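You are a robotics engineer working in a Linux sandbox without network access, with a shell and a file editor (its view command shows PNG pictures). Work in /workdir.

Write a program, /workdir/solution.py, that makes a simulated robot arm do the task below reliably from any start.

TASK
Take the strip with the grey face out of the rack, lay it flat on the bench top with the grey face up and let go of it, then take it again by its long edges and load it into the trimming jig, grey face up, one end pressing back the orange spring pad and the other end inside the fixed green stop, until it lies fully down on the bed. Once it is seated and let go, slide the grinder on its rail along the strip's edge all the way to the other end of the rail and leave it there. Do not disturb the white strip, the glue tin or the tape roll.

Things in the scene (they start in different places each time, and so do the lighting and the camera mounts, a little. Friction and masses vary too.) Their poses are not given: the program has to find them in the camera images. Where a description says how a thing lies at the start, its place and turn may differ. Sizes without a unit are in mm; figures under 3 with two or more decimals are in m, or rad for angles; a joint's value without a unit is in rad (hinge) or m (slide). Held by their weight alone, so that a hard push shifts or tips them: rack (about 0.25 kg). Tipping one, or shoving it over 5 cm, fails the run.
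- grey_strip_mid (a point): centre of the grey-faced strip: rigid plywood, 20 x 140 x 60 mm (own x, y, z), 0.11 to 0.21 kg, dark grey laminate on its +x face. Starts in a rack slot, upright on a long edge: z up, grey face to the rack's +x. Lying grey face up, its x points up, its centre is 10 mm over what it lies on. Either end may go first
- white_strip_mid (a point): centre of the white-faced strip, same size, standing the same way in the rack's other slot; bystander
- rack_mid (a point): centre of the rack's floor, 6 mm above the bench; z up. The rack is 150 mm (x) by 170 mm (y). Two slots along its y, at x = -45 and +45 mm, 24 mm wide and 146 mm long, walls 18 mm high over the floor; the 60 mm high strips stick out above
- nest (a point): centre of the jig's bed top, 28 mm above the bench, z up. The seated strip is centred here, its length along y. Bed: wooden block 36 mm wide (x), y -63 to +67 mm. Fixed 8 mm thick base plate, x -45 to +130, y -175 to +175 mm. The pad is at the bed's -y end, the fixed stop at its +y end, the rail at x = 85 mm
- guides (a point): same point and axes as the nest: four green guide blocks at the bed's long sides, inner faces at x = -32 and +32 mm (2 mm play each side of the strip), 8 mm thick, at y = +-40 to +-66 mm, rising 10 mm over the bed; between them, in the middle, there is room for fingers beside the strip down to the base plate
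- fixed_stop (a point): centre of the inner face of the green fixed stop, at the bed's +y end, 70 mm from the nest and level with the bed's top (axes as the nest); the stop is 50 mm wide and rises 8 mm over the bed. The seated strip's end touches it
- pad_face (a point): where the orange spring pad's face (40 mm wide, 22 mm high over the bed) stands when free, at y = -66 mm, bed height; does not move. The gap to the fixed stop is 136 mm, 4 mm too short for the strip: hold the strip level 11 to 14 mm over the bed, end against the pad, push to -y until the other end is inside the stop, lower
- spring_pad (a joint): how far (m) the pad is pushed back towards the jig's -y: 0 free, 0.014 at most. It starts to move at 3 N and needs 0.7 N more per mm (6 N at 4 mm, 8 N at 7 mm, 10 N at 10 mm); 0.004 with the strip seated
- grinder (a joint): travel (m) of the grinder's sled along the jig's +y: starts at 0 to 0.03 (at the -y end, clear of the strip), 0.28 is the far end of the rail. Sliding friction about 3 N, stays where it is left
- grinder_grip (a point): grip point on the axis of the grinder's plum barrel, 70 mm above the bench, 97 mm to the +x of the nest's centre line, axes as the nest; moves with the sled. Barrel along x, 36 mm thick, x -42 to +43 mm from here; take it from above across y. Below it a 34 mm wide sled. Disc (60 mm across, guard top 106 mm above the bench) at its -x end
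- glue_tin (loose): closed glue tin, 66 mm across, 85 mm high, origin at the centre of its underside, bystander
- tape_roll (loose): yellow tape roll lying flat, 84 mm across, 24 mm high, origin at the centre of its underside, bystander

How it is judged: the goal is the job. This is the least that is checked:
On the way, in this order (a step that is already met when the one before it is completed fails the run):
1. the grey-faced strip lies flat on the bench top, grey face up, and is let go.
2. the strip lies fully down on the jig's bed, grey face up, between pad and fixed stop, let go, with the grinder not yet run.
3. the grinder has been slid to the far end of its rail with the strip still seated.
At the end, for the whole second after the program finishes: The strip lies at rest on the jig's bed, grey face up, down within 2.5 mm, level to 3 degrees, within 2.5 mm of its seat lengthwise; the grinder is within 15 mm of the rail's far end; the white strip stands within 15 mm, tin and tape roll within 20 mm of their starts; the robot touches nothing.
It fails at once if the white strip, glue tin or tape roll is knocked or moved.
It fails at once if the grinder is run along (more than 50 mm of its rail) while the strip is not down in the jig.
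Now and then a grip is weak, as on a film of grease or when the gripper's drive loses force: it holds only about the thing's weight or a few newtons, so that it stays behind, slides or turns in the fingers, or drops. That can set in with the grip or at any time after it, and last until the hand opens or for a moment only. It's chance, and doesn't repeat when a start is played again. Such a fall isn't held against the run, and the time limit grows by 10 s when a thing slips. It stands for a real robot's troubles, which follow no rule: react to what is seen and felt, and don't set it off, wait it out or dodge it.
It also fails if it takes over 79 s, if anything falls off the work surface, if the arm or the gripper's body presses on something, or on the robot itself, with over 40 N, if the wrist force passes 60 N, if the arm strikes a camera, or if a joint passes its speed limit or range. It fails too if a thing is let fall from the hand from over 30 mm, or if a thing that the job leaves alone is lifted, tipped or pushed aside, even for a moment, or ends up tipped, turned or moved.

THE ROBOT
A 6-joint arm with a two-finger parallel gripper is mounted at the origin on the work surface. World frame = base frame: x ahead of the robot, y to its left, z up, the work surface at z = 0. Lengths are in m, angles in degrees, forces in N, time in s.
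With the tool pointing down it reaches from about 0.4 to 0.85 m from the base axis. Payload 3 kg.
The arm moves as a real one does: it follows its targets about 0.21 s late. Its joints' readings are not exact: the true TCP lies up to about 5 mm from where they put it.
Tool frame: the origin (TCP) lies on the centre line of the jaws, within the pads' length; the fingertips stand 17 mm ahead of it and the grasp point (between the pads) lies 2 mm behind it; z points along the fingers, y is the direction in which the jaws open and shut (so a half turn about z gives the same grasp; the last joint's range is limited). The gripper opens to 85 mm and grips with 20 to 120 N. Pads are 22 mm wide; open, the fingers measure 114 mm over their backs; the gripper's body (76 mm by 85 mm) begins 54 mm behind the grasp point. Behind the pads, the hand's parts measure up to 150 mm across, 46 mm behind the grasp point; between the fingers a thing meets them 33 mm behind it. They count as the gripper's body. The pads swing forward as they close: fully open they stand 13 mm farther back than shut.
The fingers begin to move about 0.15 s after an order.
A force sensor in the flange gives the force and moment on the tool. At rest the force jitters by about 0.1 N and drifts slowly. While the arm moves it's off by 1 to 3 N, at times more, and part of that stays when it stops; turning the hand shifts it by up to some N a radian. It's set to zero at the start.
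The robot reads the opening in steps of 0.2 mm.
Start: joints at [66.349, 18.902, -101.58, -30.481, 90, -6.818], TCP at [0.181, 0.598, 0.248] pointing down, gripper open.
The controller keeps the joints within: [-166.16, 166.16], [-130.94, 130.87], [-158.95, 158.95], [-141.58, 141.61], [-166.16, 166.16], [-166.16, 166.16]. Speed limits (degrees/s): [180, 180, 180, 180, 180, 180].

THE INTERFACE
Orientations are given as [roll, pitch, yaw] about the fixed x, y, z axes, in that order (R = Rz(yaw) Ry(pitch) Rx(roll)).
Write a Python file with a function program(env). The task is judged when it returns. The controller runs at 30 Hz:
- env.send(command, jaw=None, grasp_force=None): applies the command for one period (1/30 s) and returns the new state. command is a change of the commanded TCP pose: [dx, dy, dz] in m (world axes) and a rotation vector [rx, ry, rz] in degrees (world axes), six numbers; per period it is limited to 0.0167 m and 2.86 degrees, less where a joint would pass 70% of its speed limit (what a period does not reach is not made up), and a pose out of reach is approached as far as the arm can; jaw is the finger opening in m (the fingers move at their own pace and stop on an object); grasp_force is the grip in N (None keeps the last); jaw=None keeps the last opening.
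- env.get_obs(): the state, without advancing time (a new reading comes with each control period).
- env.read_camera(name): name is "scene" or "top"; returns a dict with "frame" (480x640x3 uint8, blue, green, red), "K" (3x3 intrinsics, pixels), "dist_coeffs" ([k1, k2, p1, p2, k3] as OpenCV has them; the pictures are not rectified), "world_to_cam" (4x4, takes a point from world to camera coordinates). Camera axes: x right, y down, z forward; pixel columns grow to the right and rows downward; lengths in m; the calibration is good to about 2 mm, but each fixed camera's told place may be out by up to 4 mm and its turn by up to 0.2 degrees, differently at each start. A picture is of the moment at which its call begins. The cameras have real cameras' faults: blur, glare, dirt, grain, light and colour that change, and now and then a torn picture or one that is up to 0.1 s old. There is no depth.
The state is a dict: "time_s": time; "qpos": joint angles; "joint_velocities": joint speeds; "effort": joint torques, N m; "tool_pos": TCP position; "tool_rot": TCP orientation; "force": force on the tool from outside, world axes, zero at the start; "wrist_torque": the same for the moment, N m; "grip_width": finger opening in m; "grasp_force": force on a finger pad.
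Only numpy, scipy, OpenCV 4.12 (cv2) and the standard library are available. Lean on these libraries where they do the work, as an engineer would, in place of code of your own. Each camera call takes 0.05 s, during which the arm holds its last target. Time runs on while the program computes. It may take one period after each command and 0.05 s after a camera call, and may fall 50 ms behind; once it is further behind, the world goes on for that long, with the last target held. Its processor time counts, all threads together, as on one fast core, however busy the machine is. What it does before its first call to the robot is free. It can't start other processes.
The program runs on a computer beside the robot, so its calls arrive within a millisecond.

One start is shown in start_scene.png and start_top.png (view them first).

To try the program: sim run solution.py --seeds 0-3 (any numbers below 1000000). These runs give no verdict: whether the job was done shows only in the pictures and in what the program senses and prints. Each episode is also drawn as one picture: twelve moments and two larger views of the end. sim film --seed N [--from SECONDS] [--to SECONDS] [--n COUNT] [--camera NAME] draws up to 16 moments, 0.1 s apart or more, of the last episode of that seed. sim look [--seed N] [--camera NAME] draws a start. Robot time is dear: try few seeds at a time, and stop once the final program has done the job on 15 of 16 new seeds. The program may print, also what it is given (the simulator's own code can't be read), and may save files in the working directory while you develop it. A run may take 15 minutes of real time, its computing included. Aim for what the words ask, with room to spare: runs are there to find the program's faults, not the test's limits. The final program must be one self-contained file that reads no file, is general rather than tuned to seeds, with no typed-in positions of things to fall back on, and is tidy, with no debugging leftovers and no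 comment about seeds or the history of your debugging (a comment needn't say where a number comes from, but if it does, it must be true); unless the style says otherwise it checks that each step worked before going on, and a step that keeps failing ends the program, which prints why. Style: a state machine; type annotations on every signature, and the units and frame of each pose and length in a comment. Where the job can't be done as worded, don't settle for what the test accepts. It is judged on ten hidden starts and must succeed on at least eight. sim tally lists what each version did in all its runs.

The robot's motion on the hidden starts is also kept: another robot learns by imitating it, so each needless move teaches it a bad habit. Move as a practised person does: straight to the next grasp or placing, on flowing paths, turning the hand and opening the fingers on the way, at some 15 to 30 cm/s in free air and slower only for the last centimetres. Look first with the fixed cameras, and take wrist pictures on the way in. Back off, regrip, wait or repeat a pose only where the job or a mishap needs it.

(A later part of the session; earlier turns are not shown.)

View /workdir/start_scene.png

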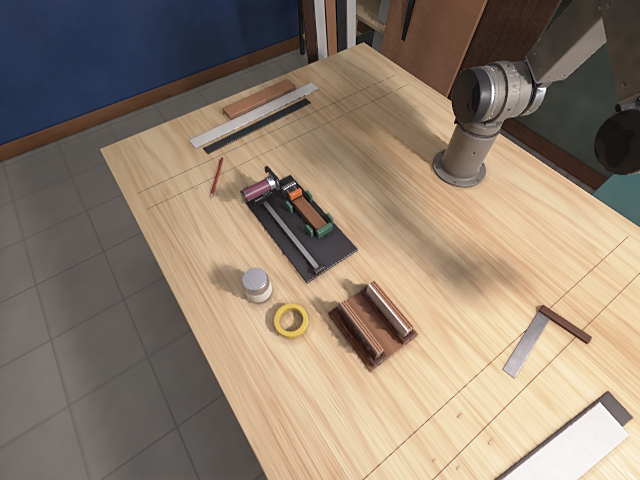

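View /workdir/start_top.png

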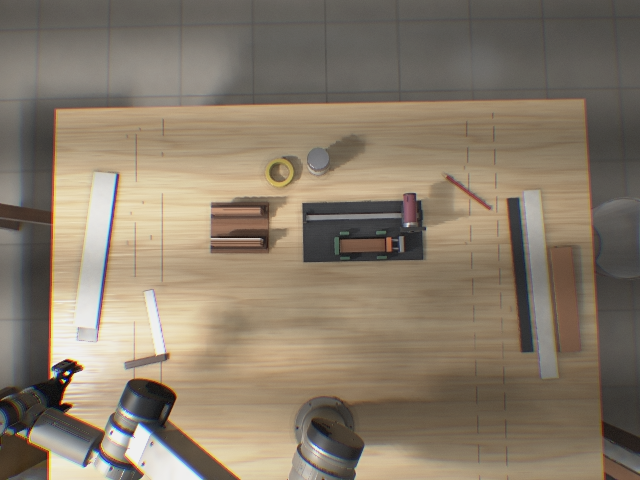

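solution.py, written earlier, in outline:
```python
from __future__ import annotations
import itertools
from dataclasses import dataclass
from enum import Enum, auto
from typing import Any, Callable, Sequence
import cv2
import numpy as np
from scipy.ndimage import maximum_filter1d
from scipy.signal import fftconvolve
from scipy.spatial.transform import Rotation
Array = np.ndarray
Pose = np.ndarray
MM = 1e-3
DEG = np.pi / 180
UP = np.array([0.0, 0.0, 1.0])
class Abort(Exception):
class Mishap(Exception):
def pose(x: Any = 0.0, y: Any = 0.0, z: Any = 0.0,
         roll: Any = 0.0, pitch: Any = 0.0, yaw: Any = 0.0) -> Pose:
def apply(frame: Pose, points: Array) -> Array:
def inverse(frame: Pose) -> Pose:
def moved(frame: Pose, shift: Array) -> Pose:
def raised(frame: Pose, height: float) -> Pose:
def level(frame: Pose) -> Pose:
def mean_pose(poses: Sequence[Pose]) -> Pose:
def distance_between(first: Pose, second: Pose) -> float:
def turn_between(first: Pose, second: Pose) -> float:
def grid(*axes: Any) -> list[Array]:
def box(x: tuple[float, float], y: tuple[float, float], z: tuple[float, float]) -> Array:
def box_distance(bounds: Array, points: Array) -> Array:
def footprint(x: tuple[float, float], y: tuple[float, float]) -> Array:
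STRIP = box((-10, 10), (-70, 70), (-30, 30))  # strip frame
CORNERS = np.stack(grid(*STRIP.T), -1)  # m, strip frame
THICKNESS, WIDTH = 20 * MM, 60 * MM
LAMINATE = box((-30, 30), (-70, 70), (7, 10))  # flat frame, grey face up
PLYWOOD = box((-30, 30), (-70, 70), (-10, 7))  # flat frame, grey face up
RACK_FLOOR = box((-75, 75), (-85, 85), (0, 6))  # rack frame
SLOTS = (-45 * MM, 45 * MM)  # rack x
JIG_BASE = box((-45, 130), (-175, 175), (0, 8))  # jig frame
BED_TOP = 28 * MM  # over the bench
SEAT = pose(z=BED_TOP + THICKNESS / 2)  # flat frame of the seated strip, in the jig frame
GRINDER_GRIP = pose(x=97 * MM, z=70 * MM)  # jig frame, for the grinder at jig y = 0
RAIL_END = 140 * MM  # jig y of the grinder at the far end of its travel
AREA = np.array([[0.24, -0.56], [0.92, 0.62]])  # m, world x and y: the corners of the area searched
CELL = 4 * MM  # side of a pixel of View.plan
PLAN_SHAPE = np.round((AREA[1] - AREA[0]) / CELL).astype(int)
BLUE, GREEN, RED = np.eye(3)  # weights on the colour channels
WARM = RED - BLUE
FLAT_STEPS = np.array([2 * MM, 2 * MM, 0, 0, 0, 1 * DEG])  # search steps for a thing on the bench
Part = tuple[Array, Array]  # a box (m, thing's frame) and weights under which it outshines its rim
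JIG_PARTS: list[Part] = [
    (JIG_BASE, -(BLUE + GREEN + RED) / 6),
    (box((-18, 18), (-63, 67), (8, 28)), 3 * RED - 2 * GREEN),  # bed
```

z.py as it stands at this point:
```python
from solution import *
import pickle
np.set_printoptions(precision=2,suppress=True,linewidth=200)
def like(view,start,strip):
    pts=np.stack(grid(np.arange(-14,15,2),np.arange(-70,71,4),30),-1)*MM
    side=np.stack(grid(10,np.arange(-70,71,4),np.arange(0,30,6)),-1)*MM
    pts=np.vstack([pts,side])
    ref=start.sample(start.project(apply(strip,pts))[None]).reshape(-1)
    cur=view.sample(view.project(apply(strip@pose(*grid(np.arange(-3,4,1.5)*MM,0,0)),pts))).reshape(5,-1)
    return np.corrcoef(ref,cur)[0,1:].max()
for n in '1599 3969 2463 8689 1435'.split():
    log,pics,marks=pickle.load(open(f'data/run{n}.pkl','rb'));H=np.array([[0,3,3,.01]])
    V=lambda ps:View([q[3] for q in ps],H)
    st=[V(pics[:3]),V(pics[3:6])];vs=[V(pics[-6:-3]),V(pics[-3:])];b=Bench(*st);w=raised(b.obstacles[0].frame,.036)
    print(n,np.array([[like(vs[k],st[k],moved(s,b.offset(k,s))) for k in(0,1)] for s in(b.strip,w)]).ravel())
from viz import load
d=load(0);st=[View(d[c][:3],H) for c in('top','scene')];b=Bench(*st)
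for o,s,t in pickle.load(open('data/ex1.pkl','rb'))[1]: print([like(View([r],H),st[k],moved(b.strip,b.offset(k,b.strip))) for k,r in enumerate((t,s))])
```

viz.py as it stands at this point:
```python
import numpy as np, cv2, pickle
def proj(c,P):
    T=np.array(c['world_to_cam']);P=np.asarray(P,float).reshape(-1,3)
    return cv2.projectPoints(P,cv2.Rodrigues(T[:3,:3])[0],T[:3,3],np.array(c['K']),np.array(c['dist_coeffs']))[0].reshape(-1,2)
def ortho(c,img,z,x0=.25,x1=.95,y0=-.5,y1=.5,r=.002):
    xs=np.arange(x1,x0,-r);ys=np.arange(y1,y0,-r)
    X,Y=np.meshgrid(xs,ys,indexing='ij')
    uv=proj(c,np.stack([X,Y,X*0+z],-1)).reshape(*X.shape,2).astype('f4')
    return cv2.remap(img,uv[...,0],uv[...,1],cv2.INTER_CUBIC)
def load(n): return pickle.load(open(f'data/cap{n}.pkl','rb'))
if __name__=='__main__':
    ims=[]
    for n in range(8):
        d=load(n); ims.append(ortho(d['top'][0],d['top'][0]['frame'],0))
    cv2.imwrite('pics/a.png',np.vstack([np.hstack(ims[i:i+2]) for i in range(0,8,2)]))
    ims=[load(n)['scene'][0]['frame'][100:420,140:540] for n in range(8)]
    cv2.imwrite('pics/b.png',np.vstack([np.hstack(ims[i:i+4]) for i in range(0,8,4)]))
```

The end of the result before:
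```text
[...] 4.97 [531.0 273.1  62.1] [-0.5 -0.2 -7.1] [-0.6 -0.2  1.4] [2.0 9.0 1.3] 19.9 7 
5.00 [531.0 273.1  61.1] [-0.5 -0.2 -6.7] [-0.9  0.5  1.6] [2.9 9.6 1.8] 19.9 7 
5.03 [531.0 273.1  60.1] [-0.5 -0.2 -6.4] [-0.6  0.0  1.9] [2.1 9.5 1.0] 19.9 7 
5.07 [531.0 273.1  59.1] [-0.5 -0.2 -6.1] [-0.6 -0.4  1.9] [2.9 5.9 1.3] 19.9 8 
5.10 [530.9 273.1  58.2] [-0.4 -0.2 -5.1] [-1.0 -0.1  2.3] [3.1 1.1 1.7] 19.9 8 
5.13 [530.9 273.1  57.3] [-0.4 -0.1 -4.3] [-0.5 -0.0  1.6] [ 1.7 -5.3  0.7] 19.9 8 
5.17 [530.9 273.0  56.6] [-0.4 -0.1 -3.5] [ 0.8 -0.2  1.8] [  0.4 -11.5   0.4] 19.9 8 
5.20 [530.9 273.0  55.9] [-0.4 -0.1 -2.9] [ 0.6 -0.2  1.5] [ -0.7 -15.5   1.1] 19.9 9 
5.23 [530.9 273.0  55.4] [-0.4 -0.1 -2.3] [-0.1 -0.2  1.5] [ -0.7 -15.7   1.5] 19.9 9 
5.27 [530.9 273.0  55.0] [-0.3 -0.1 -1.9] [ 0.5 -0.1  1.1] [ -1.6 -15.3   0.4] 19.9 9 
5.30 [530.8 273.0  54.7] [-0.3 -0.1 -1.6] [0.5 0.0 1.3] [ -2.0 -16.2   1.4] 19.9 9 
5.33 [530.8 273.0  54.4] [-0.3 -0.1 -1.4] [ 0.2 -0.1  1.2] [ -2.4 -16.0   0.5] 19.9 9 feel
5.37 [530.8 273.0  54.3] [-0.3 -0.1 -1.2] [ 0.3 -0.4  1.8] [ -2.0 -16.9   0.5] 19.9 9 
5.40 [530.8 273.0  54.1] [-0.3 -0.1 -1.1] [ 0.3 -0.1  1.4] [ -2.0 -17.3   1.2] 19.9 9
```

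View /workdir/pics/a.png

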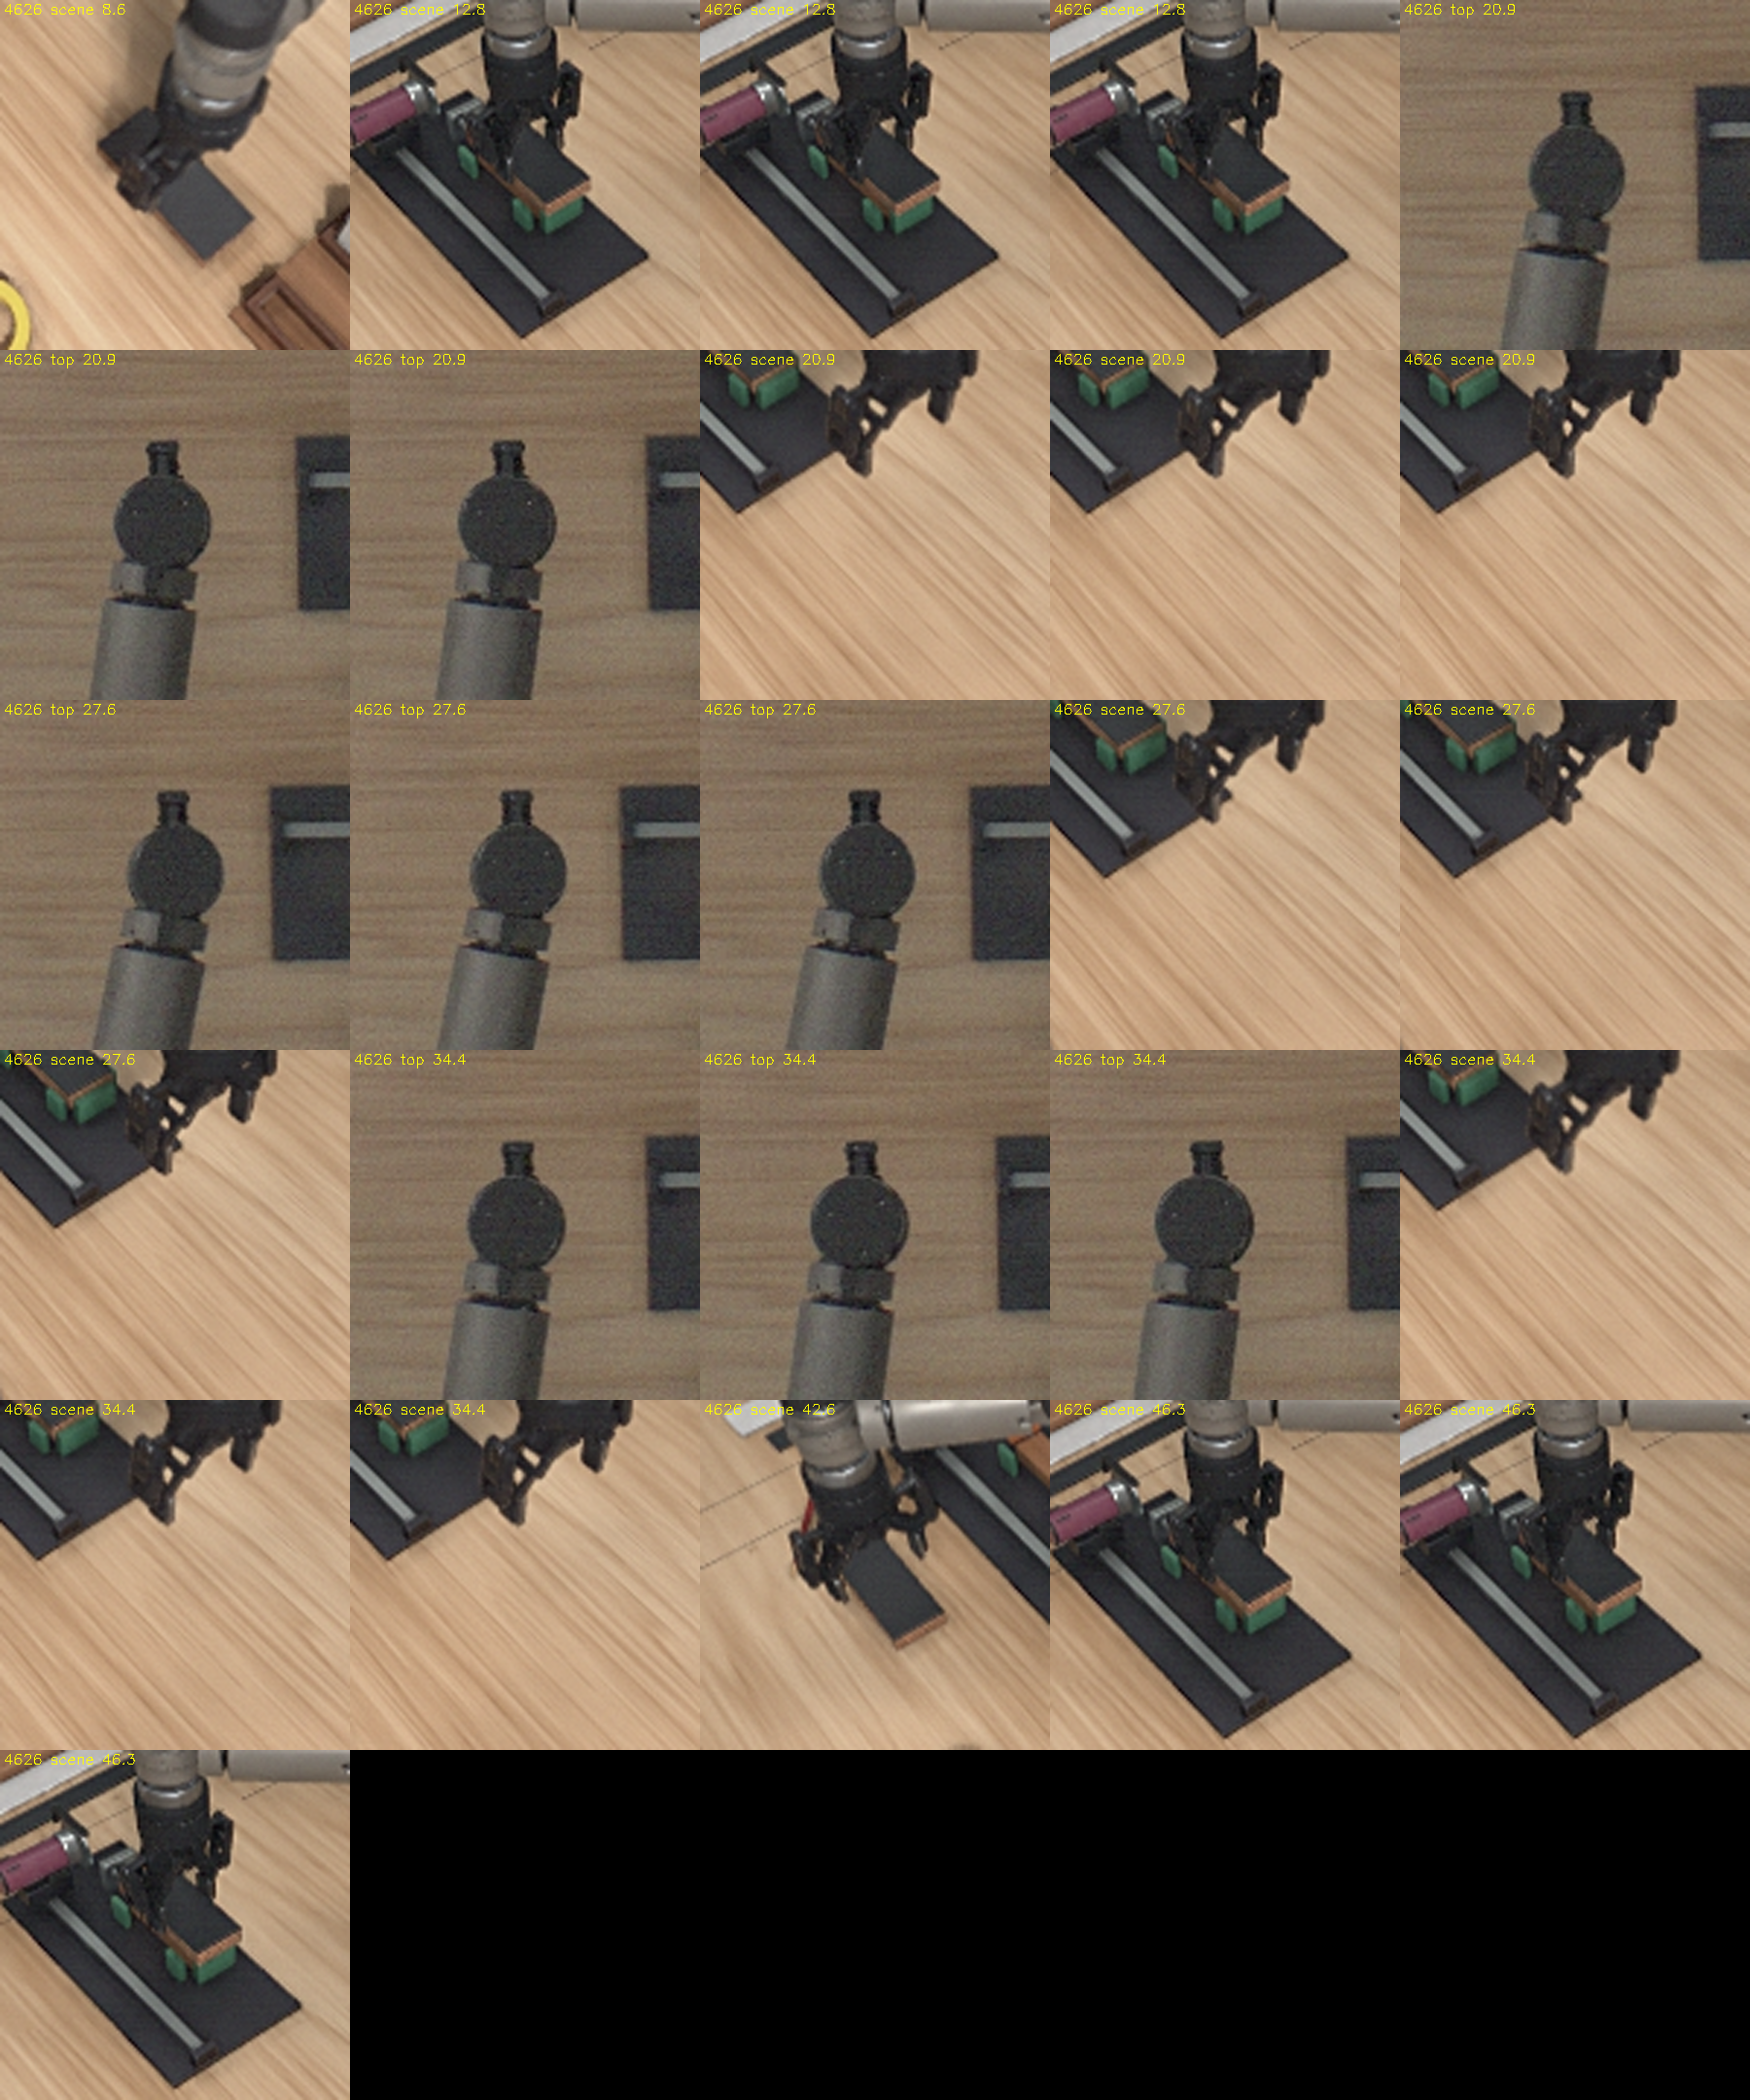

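```bash
cd /workdir; cat > al.py <<'E'
from solution import *
import pickle,sys,copy
np.set_printoptions(precision=1,suppress=True,linewidth=200,floatmode='fixed')
ims=[]
def draw(v,parts,P,txt):
    o=Outline(v,parts,P);u=v.project(apply(P,o.points));c=v.project(apply(P,np.array([[0,.04,0]])))[0].astype(int)-24;S=7
    im=cv2.resize(np.clip(v.image[c[1]:c[1]+48,c[0]:c[0]+48]**.7*230,0,255).astype('u1'),None,fx=S,fy=S,interpolation=cv2.INTER_CUBIC)
    for q in u: cv2.circle(im,tuple(((q-c+.5)*S).astype(int)),1,(0,255,255),-1)
    cv2.putText(im,txt,(3,14),0,.5,(0,0,255));ims.append(im)
def dense(v,parts,g,reach):
    o=Outline(v,parts,g,.003);a=np.arange(-13,13.1,1)*MM;P=g@pose(*grid(a,a))
    b=P[np.argmax(o.contrast(P,reach))]
    return climb(lambda p:o.contrast(p,reach),b,np.array([.5,.5,0,0,0,0])*MM,3)
for n in sys.argv[1:]:
  log,pics,marks=pickle.load(open(f'data/run{n}.pkl','rb'))
  for k,m in enumerate(marks):
    if m[0]!='align':continue
    d=m[3];ps=[p for p in pics if p[1]==m[1]][:3];o=ps[0][2];T=pose(*o['tool_pos'],*np.radians(o['tool_rot']))
    if len(ps)<3: continue
    v=View([p[3] for p in ps],hand_spheres(T,o['grip_width']));mj=mean_pose(d['jigs'])
    g=d['jigs'][1]@pose(*(inverse(mj)@T@inverse(d['hold']))[:3,3])
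    nx=[x for x in marks[k:] if x[0] in('push_pad','press_pad')]
    used=(inverse(nx[0][3]['jig'])@mj)[:2,3]*1e3 if nx else None
    pb=[x[3][2] for x in marks[k:] if x[0]=='probe'];bed=[x[3][0][2]*1e3-38 for x in marks[k:] if x[0] in('bed','contact')]
    vl=copy.copy(v);vl.image=np.log(v.image+.15)
    sides=[b for b,_ in plywood_sides(v,g)];top=box((-30,30),(-70,70),(7,10))
    res=[]
    for vv,parts,r in((v,plywood_sides(v,g),1),(vl,[(b,1.5*WARM) for b in sides],1),(vl,[(b,1.5*WARM) for b in sides]+[(top,-WARM)],1),(vl,[(b,1.2*WARM+.3*RED) for b in sides]+[(top,-.7*WARM-.3*RED)],1),(vl,[(b,1.2*WARM+.3*RED) for b in sides]+[(top,-.7*WARM-.3*RED)],1.5)):
        P,c=dense(vv,parts,g,r);res.append((inverse(g)@P)[:2,3]*1e3)
    print(n,used,*res,'%.2f'%c,'truth %.1f'%(used[0]-pb[0]) if pb else '',np.array(bed[:1]))
    draw(v,parts,P,n)
ims+=[ims[0]*0]*(-len(ims)%5)
cv2.imwrite('pics/a.png',np.vstack([np.hstack(ims[i:i+5]) for i in range(0,len(ims),5)]))
E
python3 al.py 6424 9501 0851 4498 4626 7022 0969
```

View /workdir/pics/a.png

```text
6424 [-5.4 -0.4] [-5.4 -0.5] [ 6.4 -1.0] [-5.6 -1.1] [-5.1 -1.1] [-4.6 -0.5] 0.55 truth -3.6 [-0.5]
Traceback (most recent call last):
  File "/workdir/al.py", line 20, in <module>
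    v=View([p[3] for p in ps],hand_spheres(T,o['grip_width']));mj=mean_pose(d['jigs'])
                                                                            ~^^^^^^^^
TypeError: tuple indices must be integers or slices, not str
```

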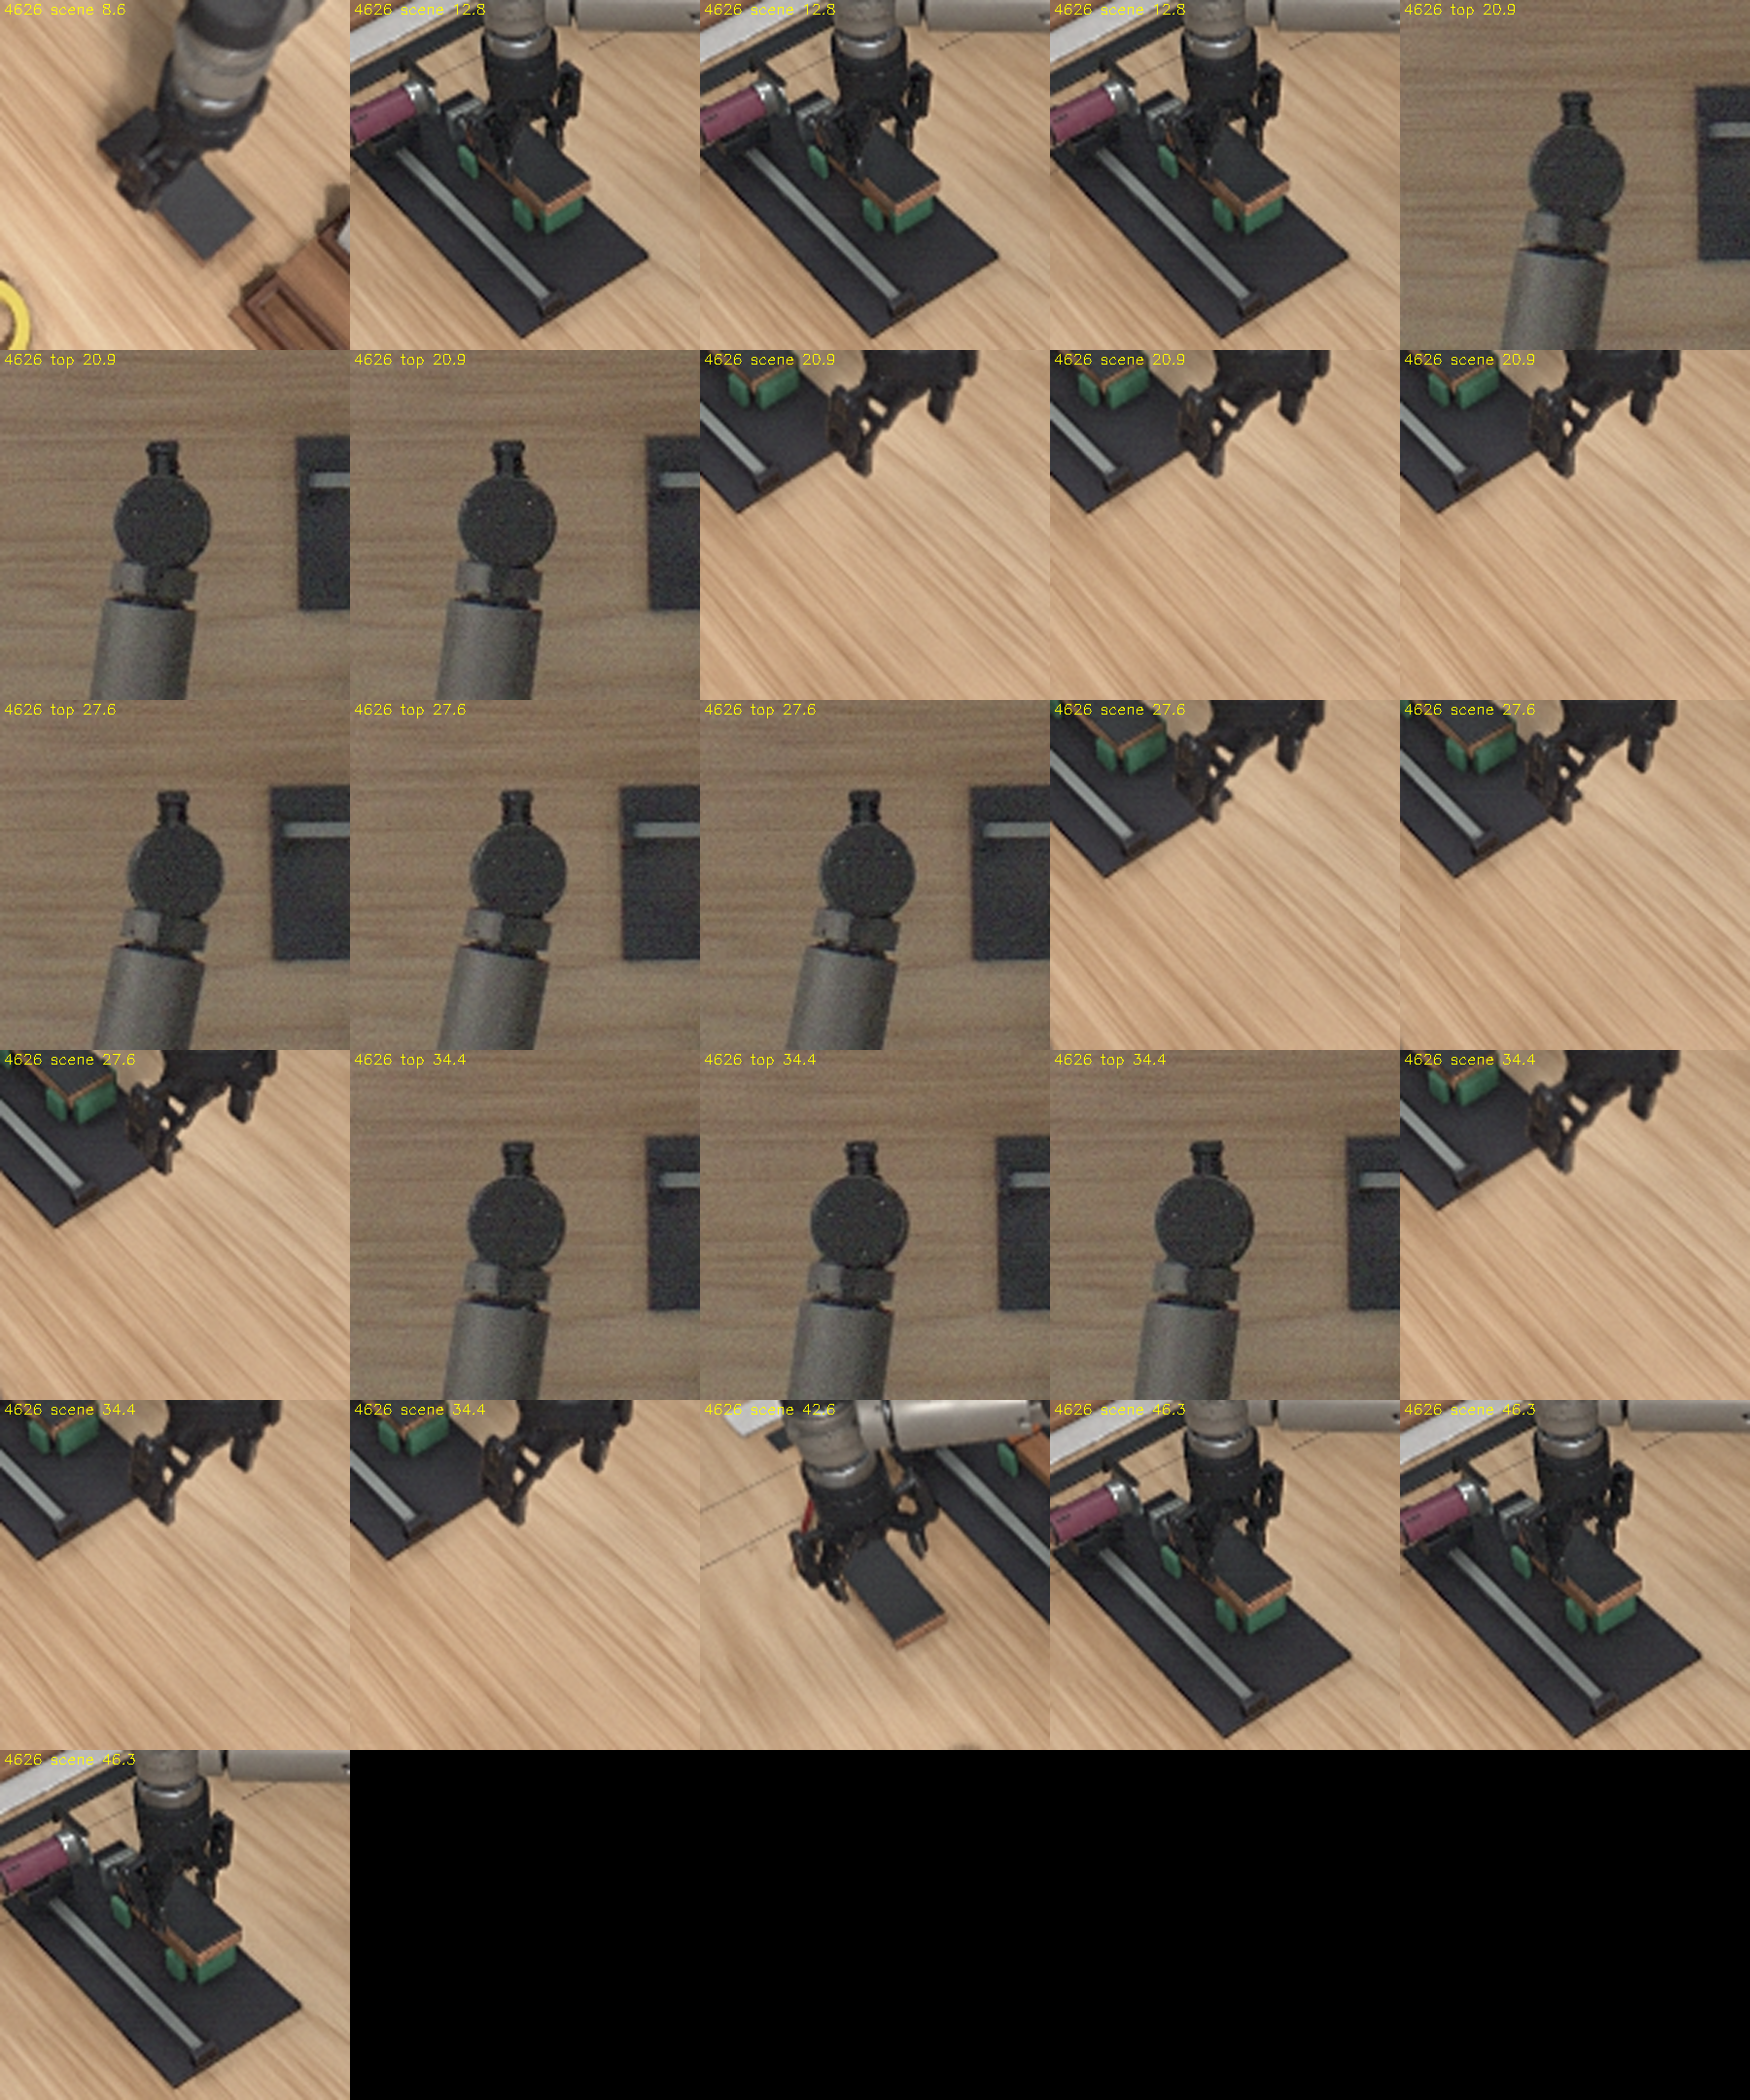

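```bash
cd /workdir; sed -i "s/if m\[0\]!='align':continue/if m[0]!='align' or not isinstance(m[3],dict):continue/" al.py; python3 al.py 6424 9501 0851 4498 4626 7022 0969
```

View /workdir/pics/a.png

```text
6424 [-5.4 -0.4] [-5.4 -0.5] [ 6.4 -1.0] [-5.6 -1.1] [-5.1 -1.1] [-4.6 -0.5] 0.55 truth -3.6 [-0.5]
9501 [2.0 4.9] [2.5 5.0] [6.6 4.5] [6.1 3.9] [2.6 4.2] [2.9 4.4] 0.60 truth 1.2 [-0.1]
0851 [-1.6  0.1] [-1.0  0.7] [0.1 0.6] [-0.5  0.2] [-0.9  0.3] [-0.6  0.1] 0.63 truth -1.6 [1.0]
4498 [-1.1  4.9] [-0.2  4.7] [4.8 4.9] [4.0 4.3] [-0.5  4.0] [0.1 4.1] 0.63  []
4626 [6.9 0.8] [-2.7  1.1] [7.0 0.0] [-1.9  0.6] [-2.4  0.6] [-0.1  0.5] 0.62  []
4626 [-1.7  1.2] [-0.3  1.8] [5.4 1.0] [1.5 1.1] [-1.5  1.0] [-0.0  0.7] 0.66  []
7022 [-4.4  6.7] [-3.5  6.7] [-4.1  6.4] [-3.8  5.6] [-3.9  6.3] [-3.1  6.1] 0.64  []
0969 [-3.3  6.0] [-3.0  5.7] [-2.5  6.0] [-2.5  5.3] [-3.0  5.2] [-1.5  5.4] 0.64  []
```

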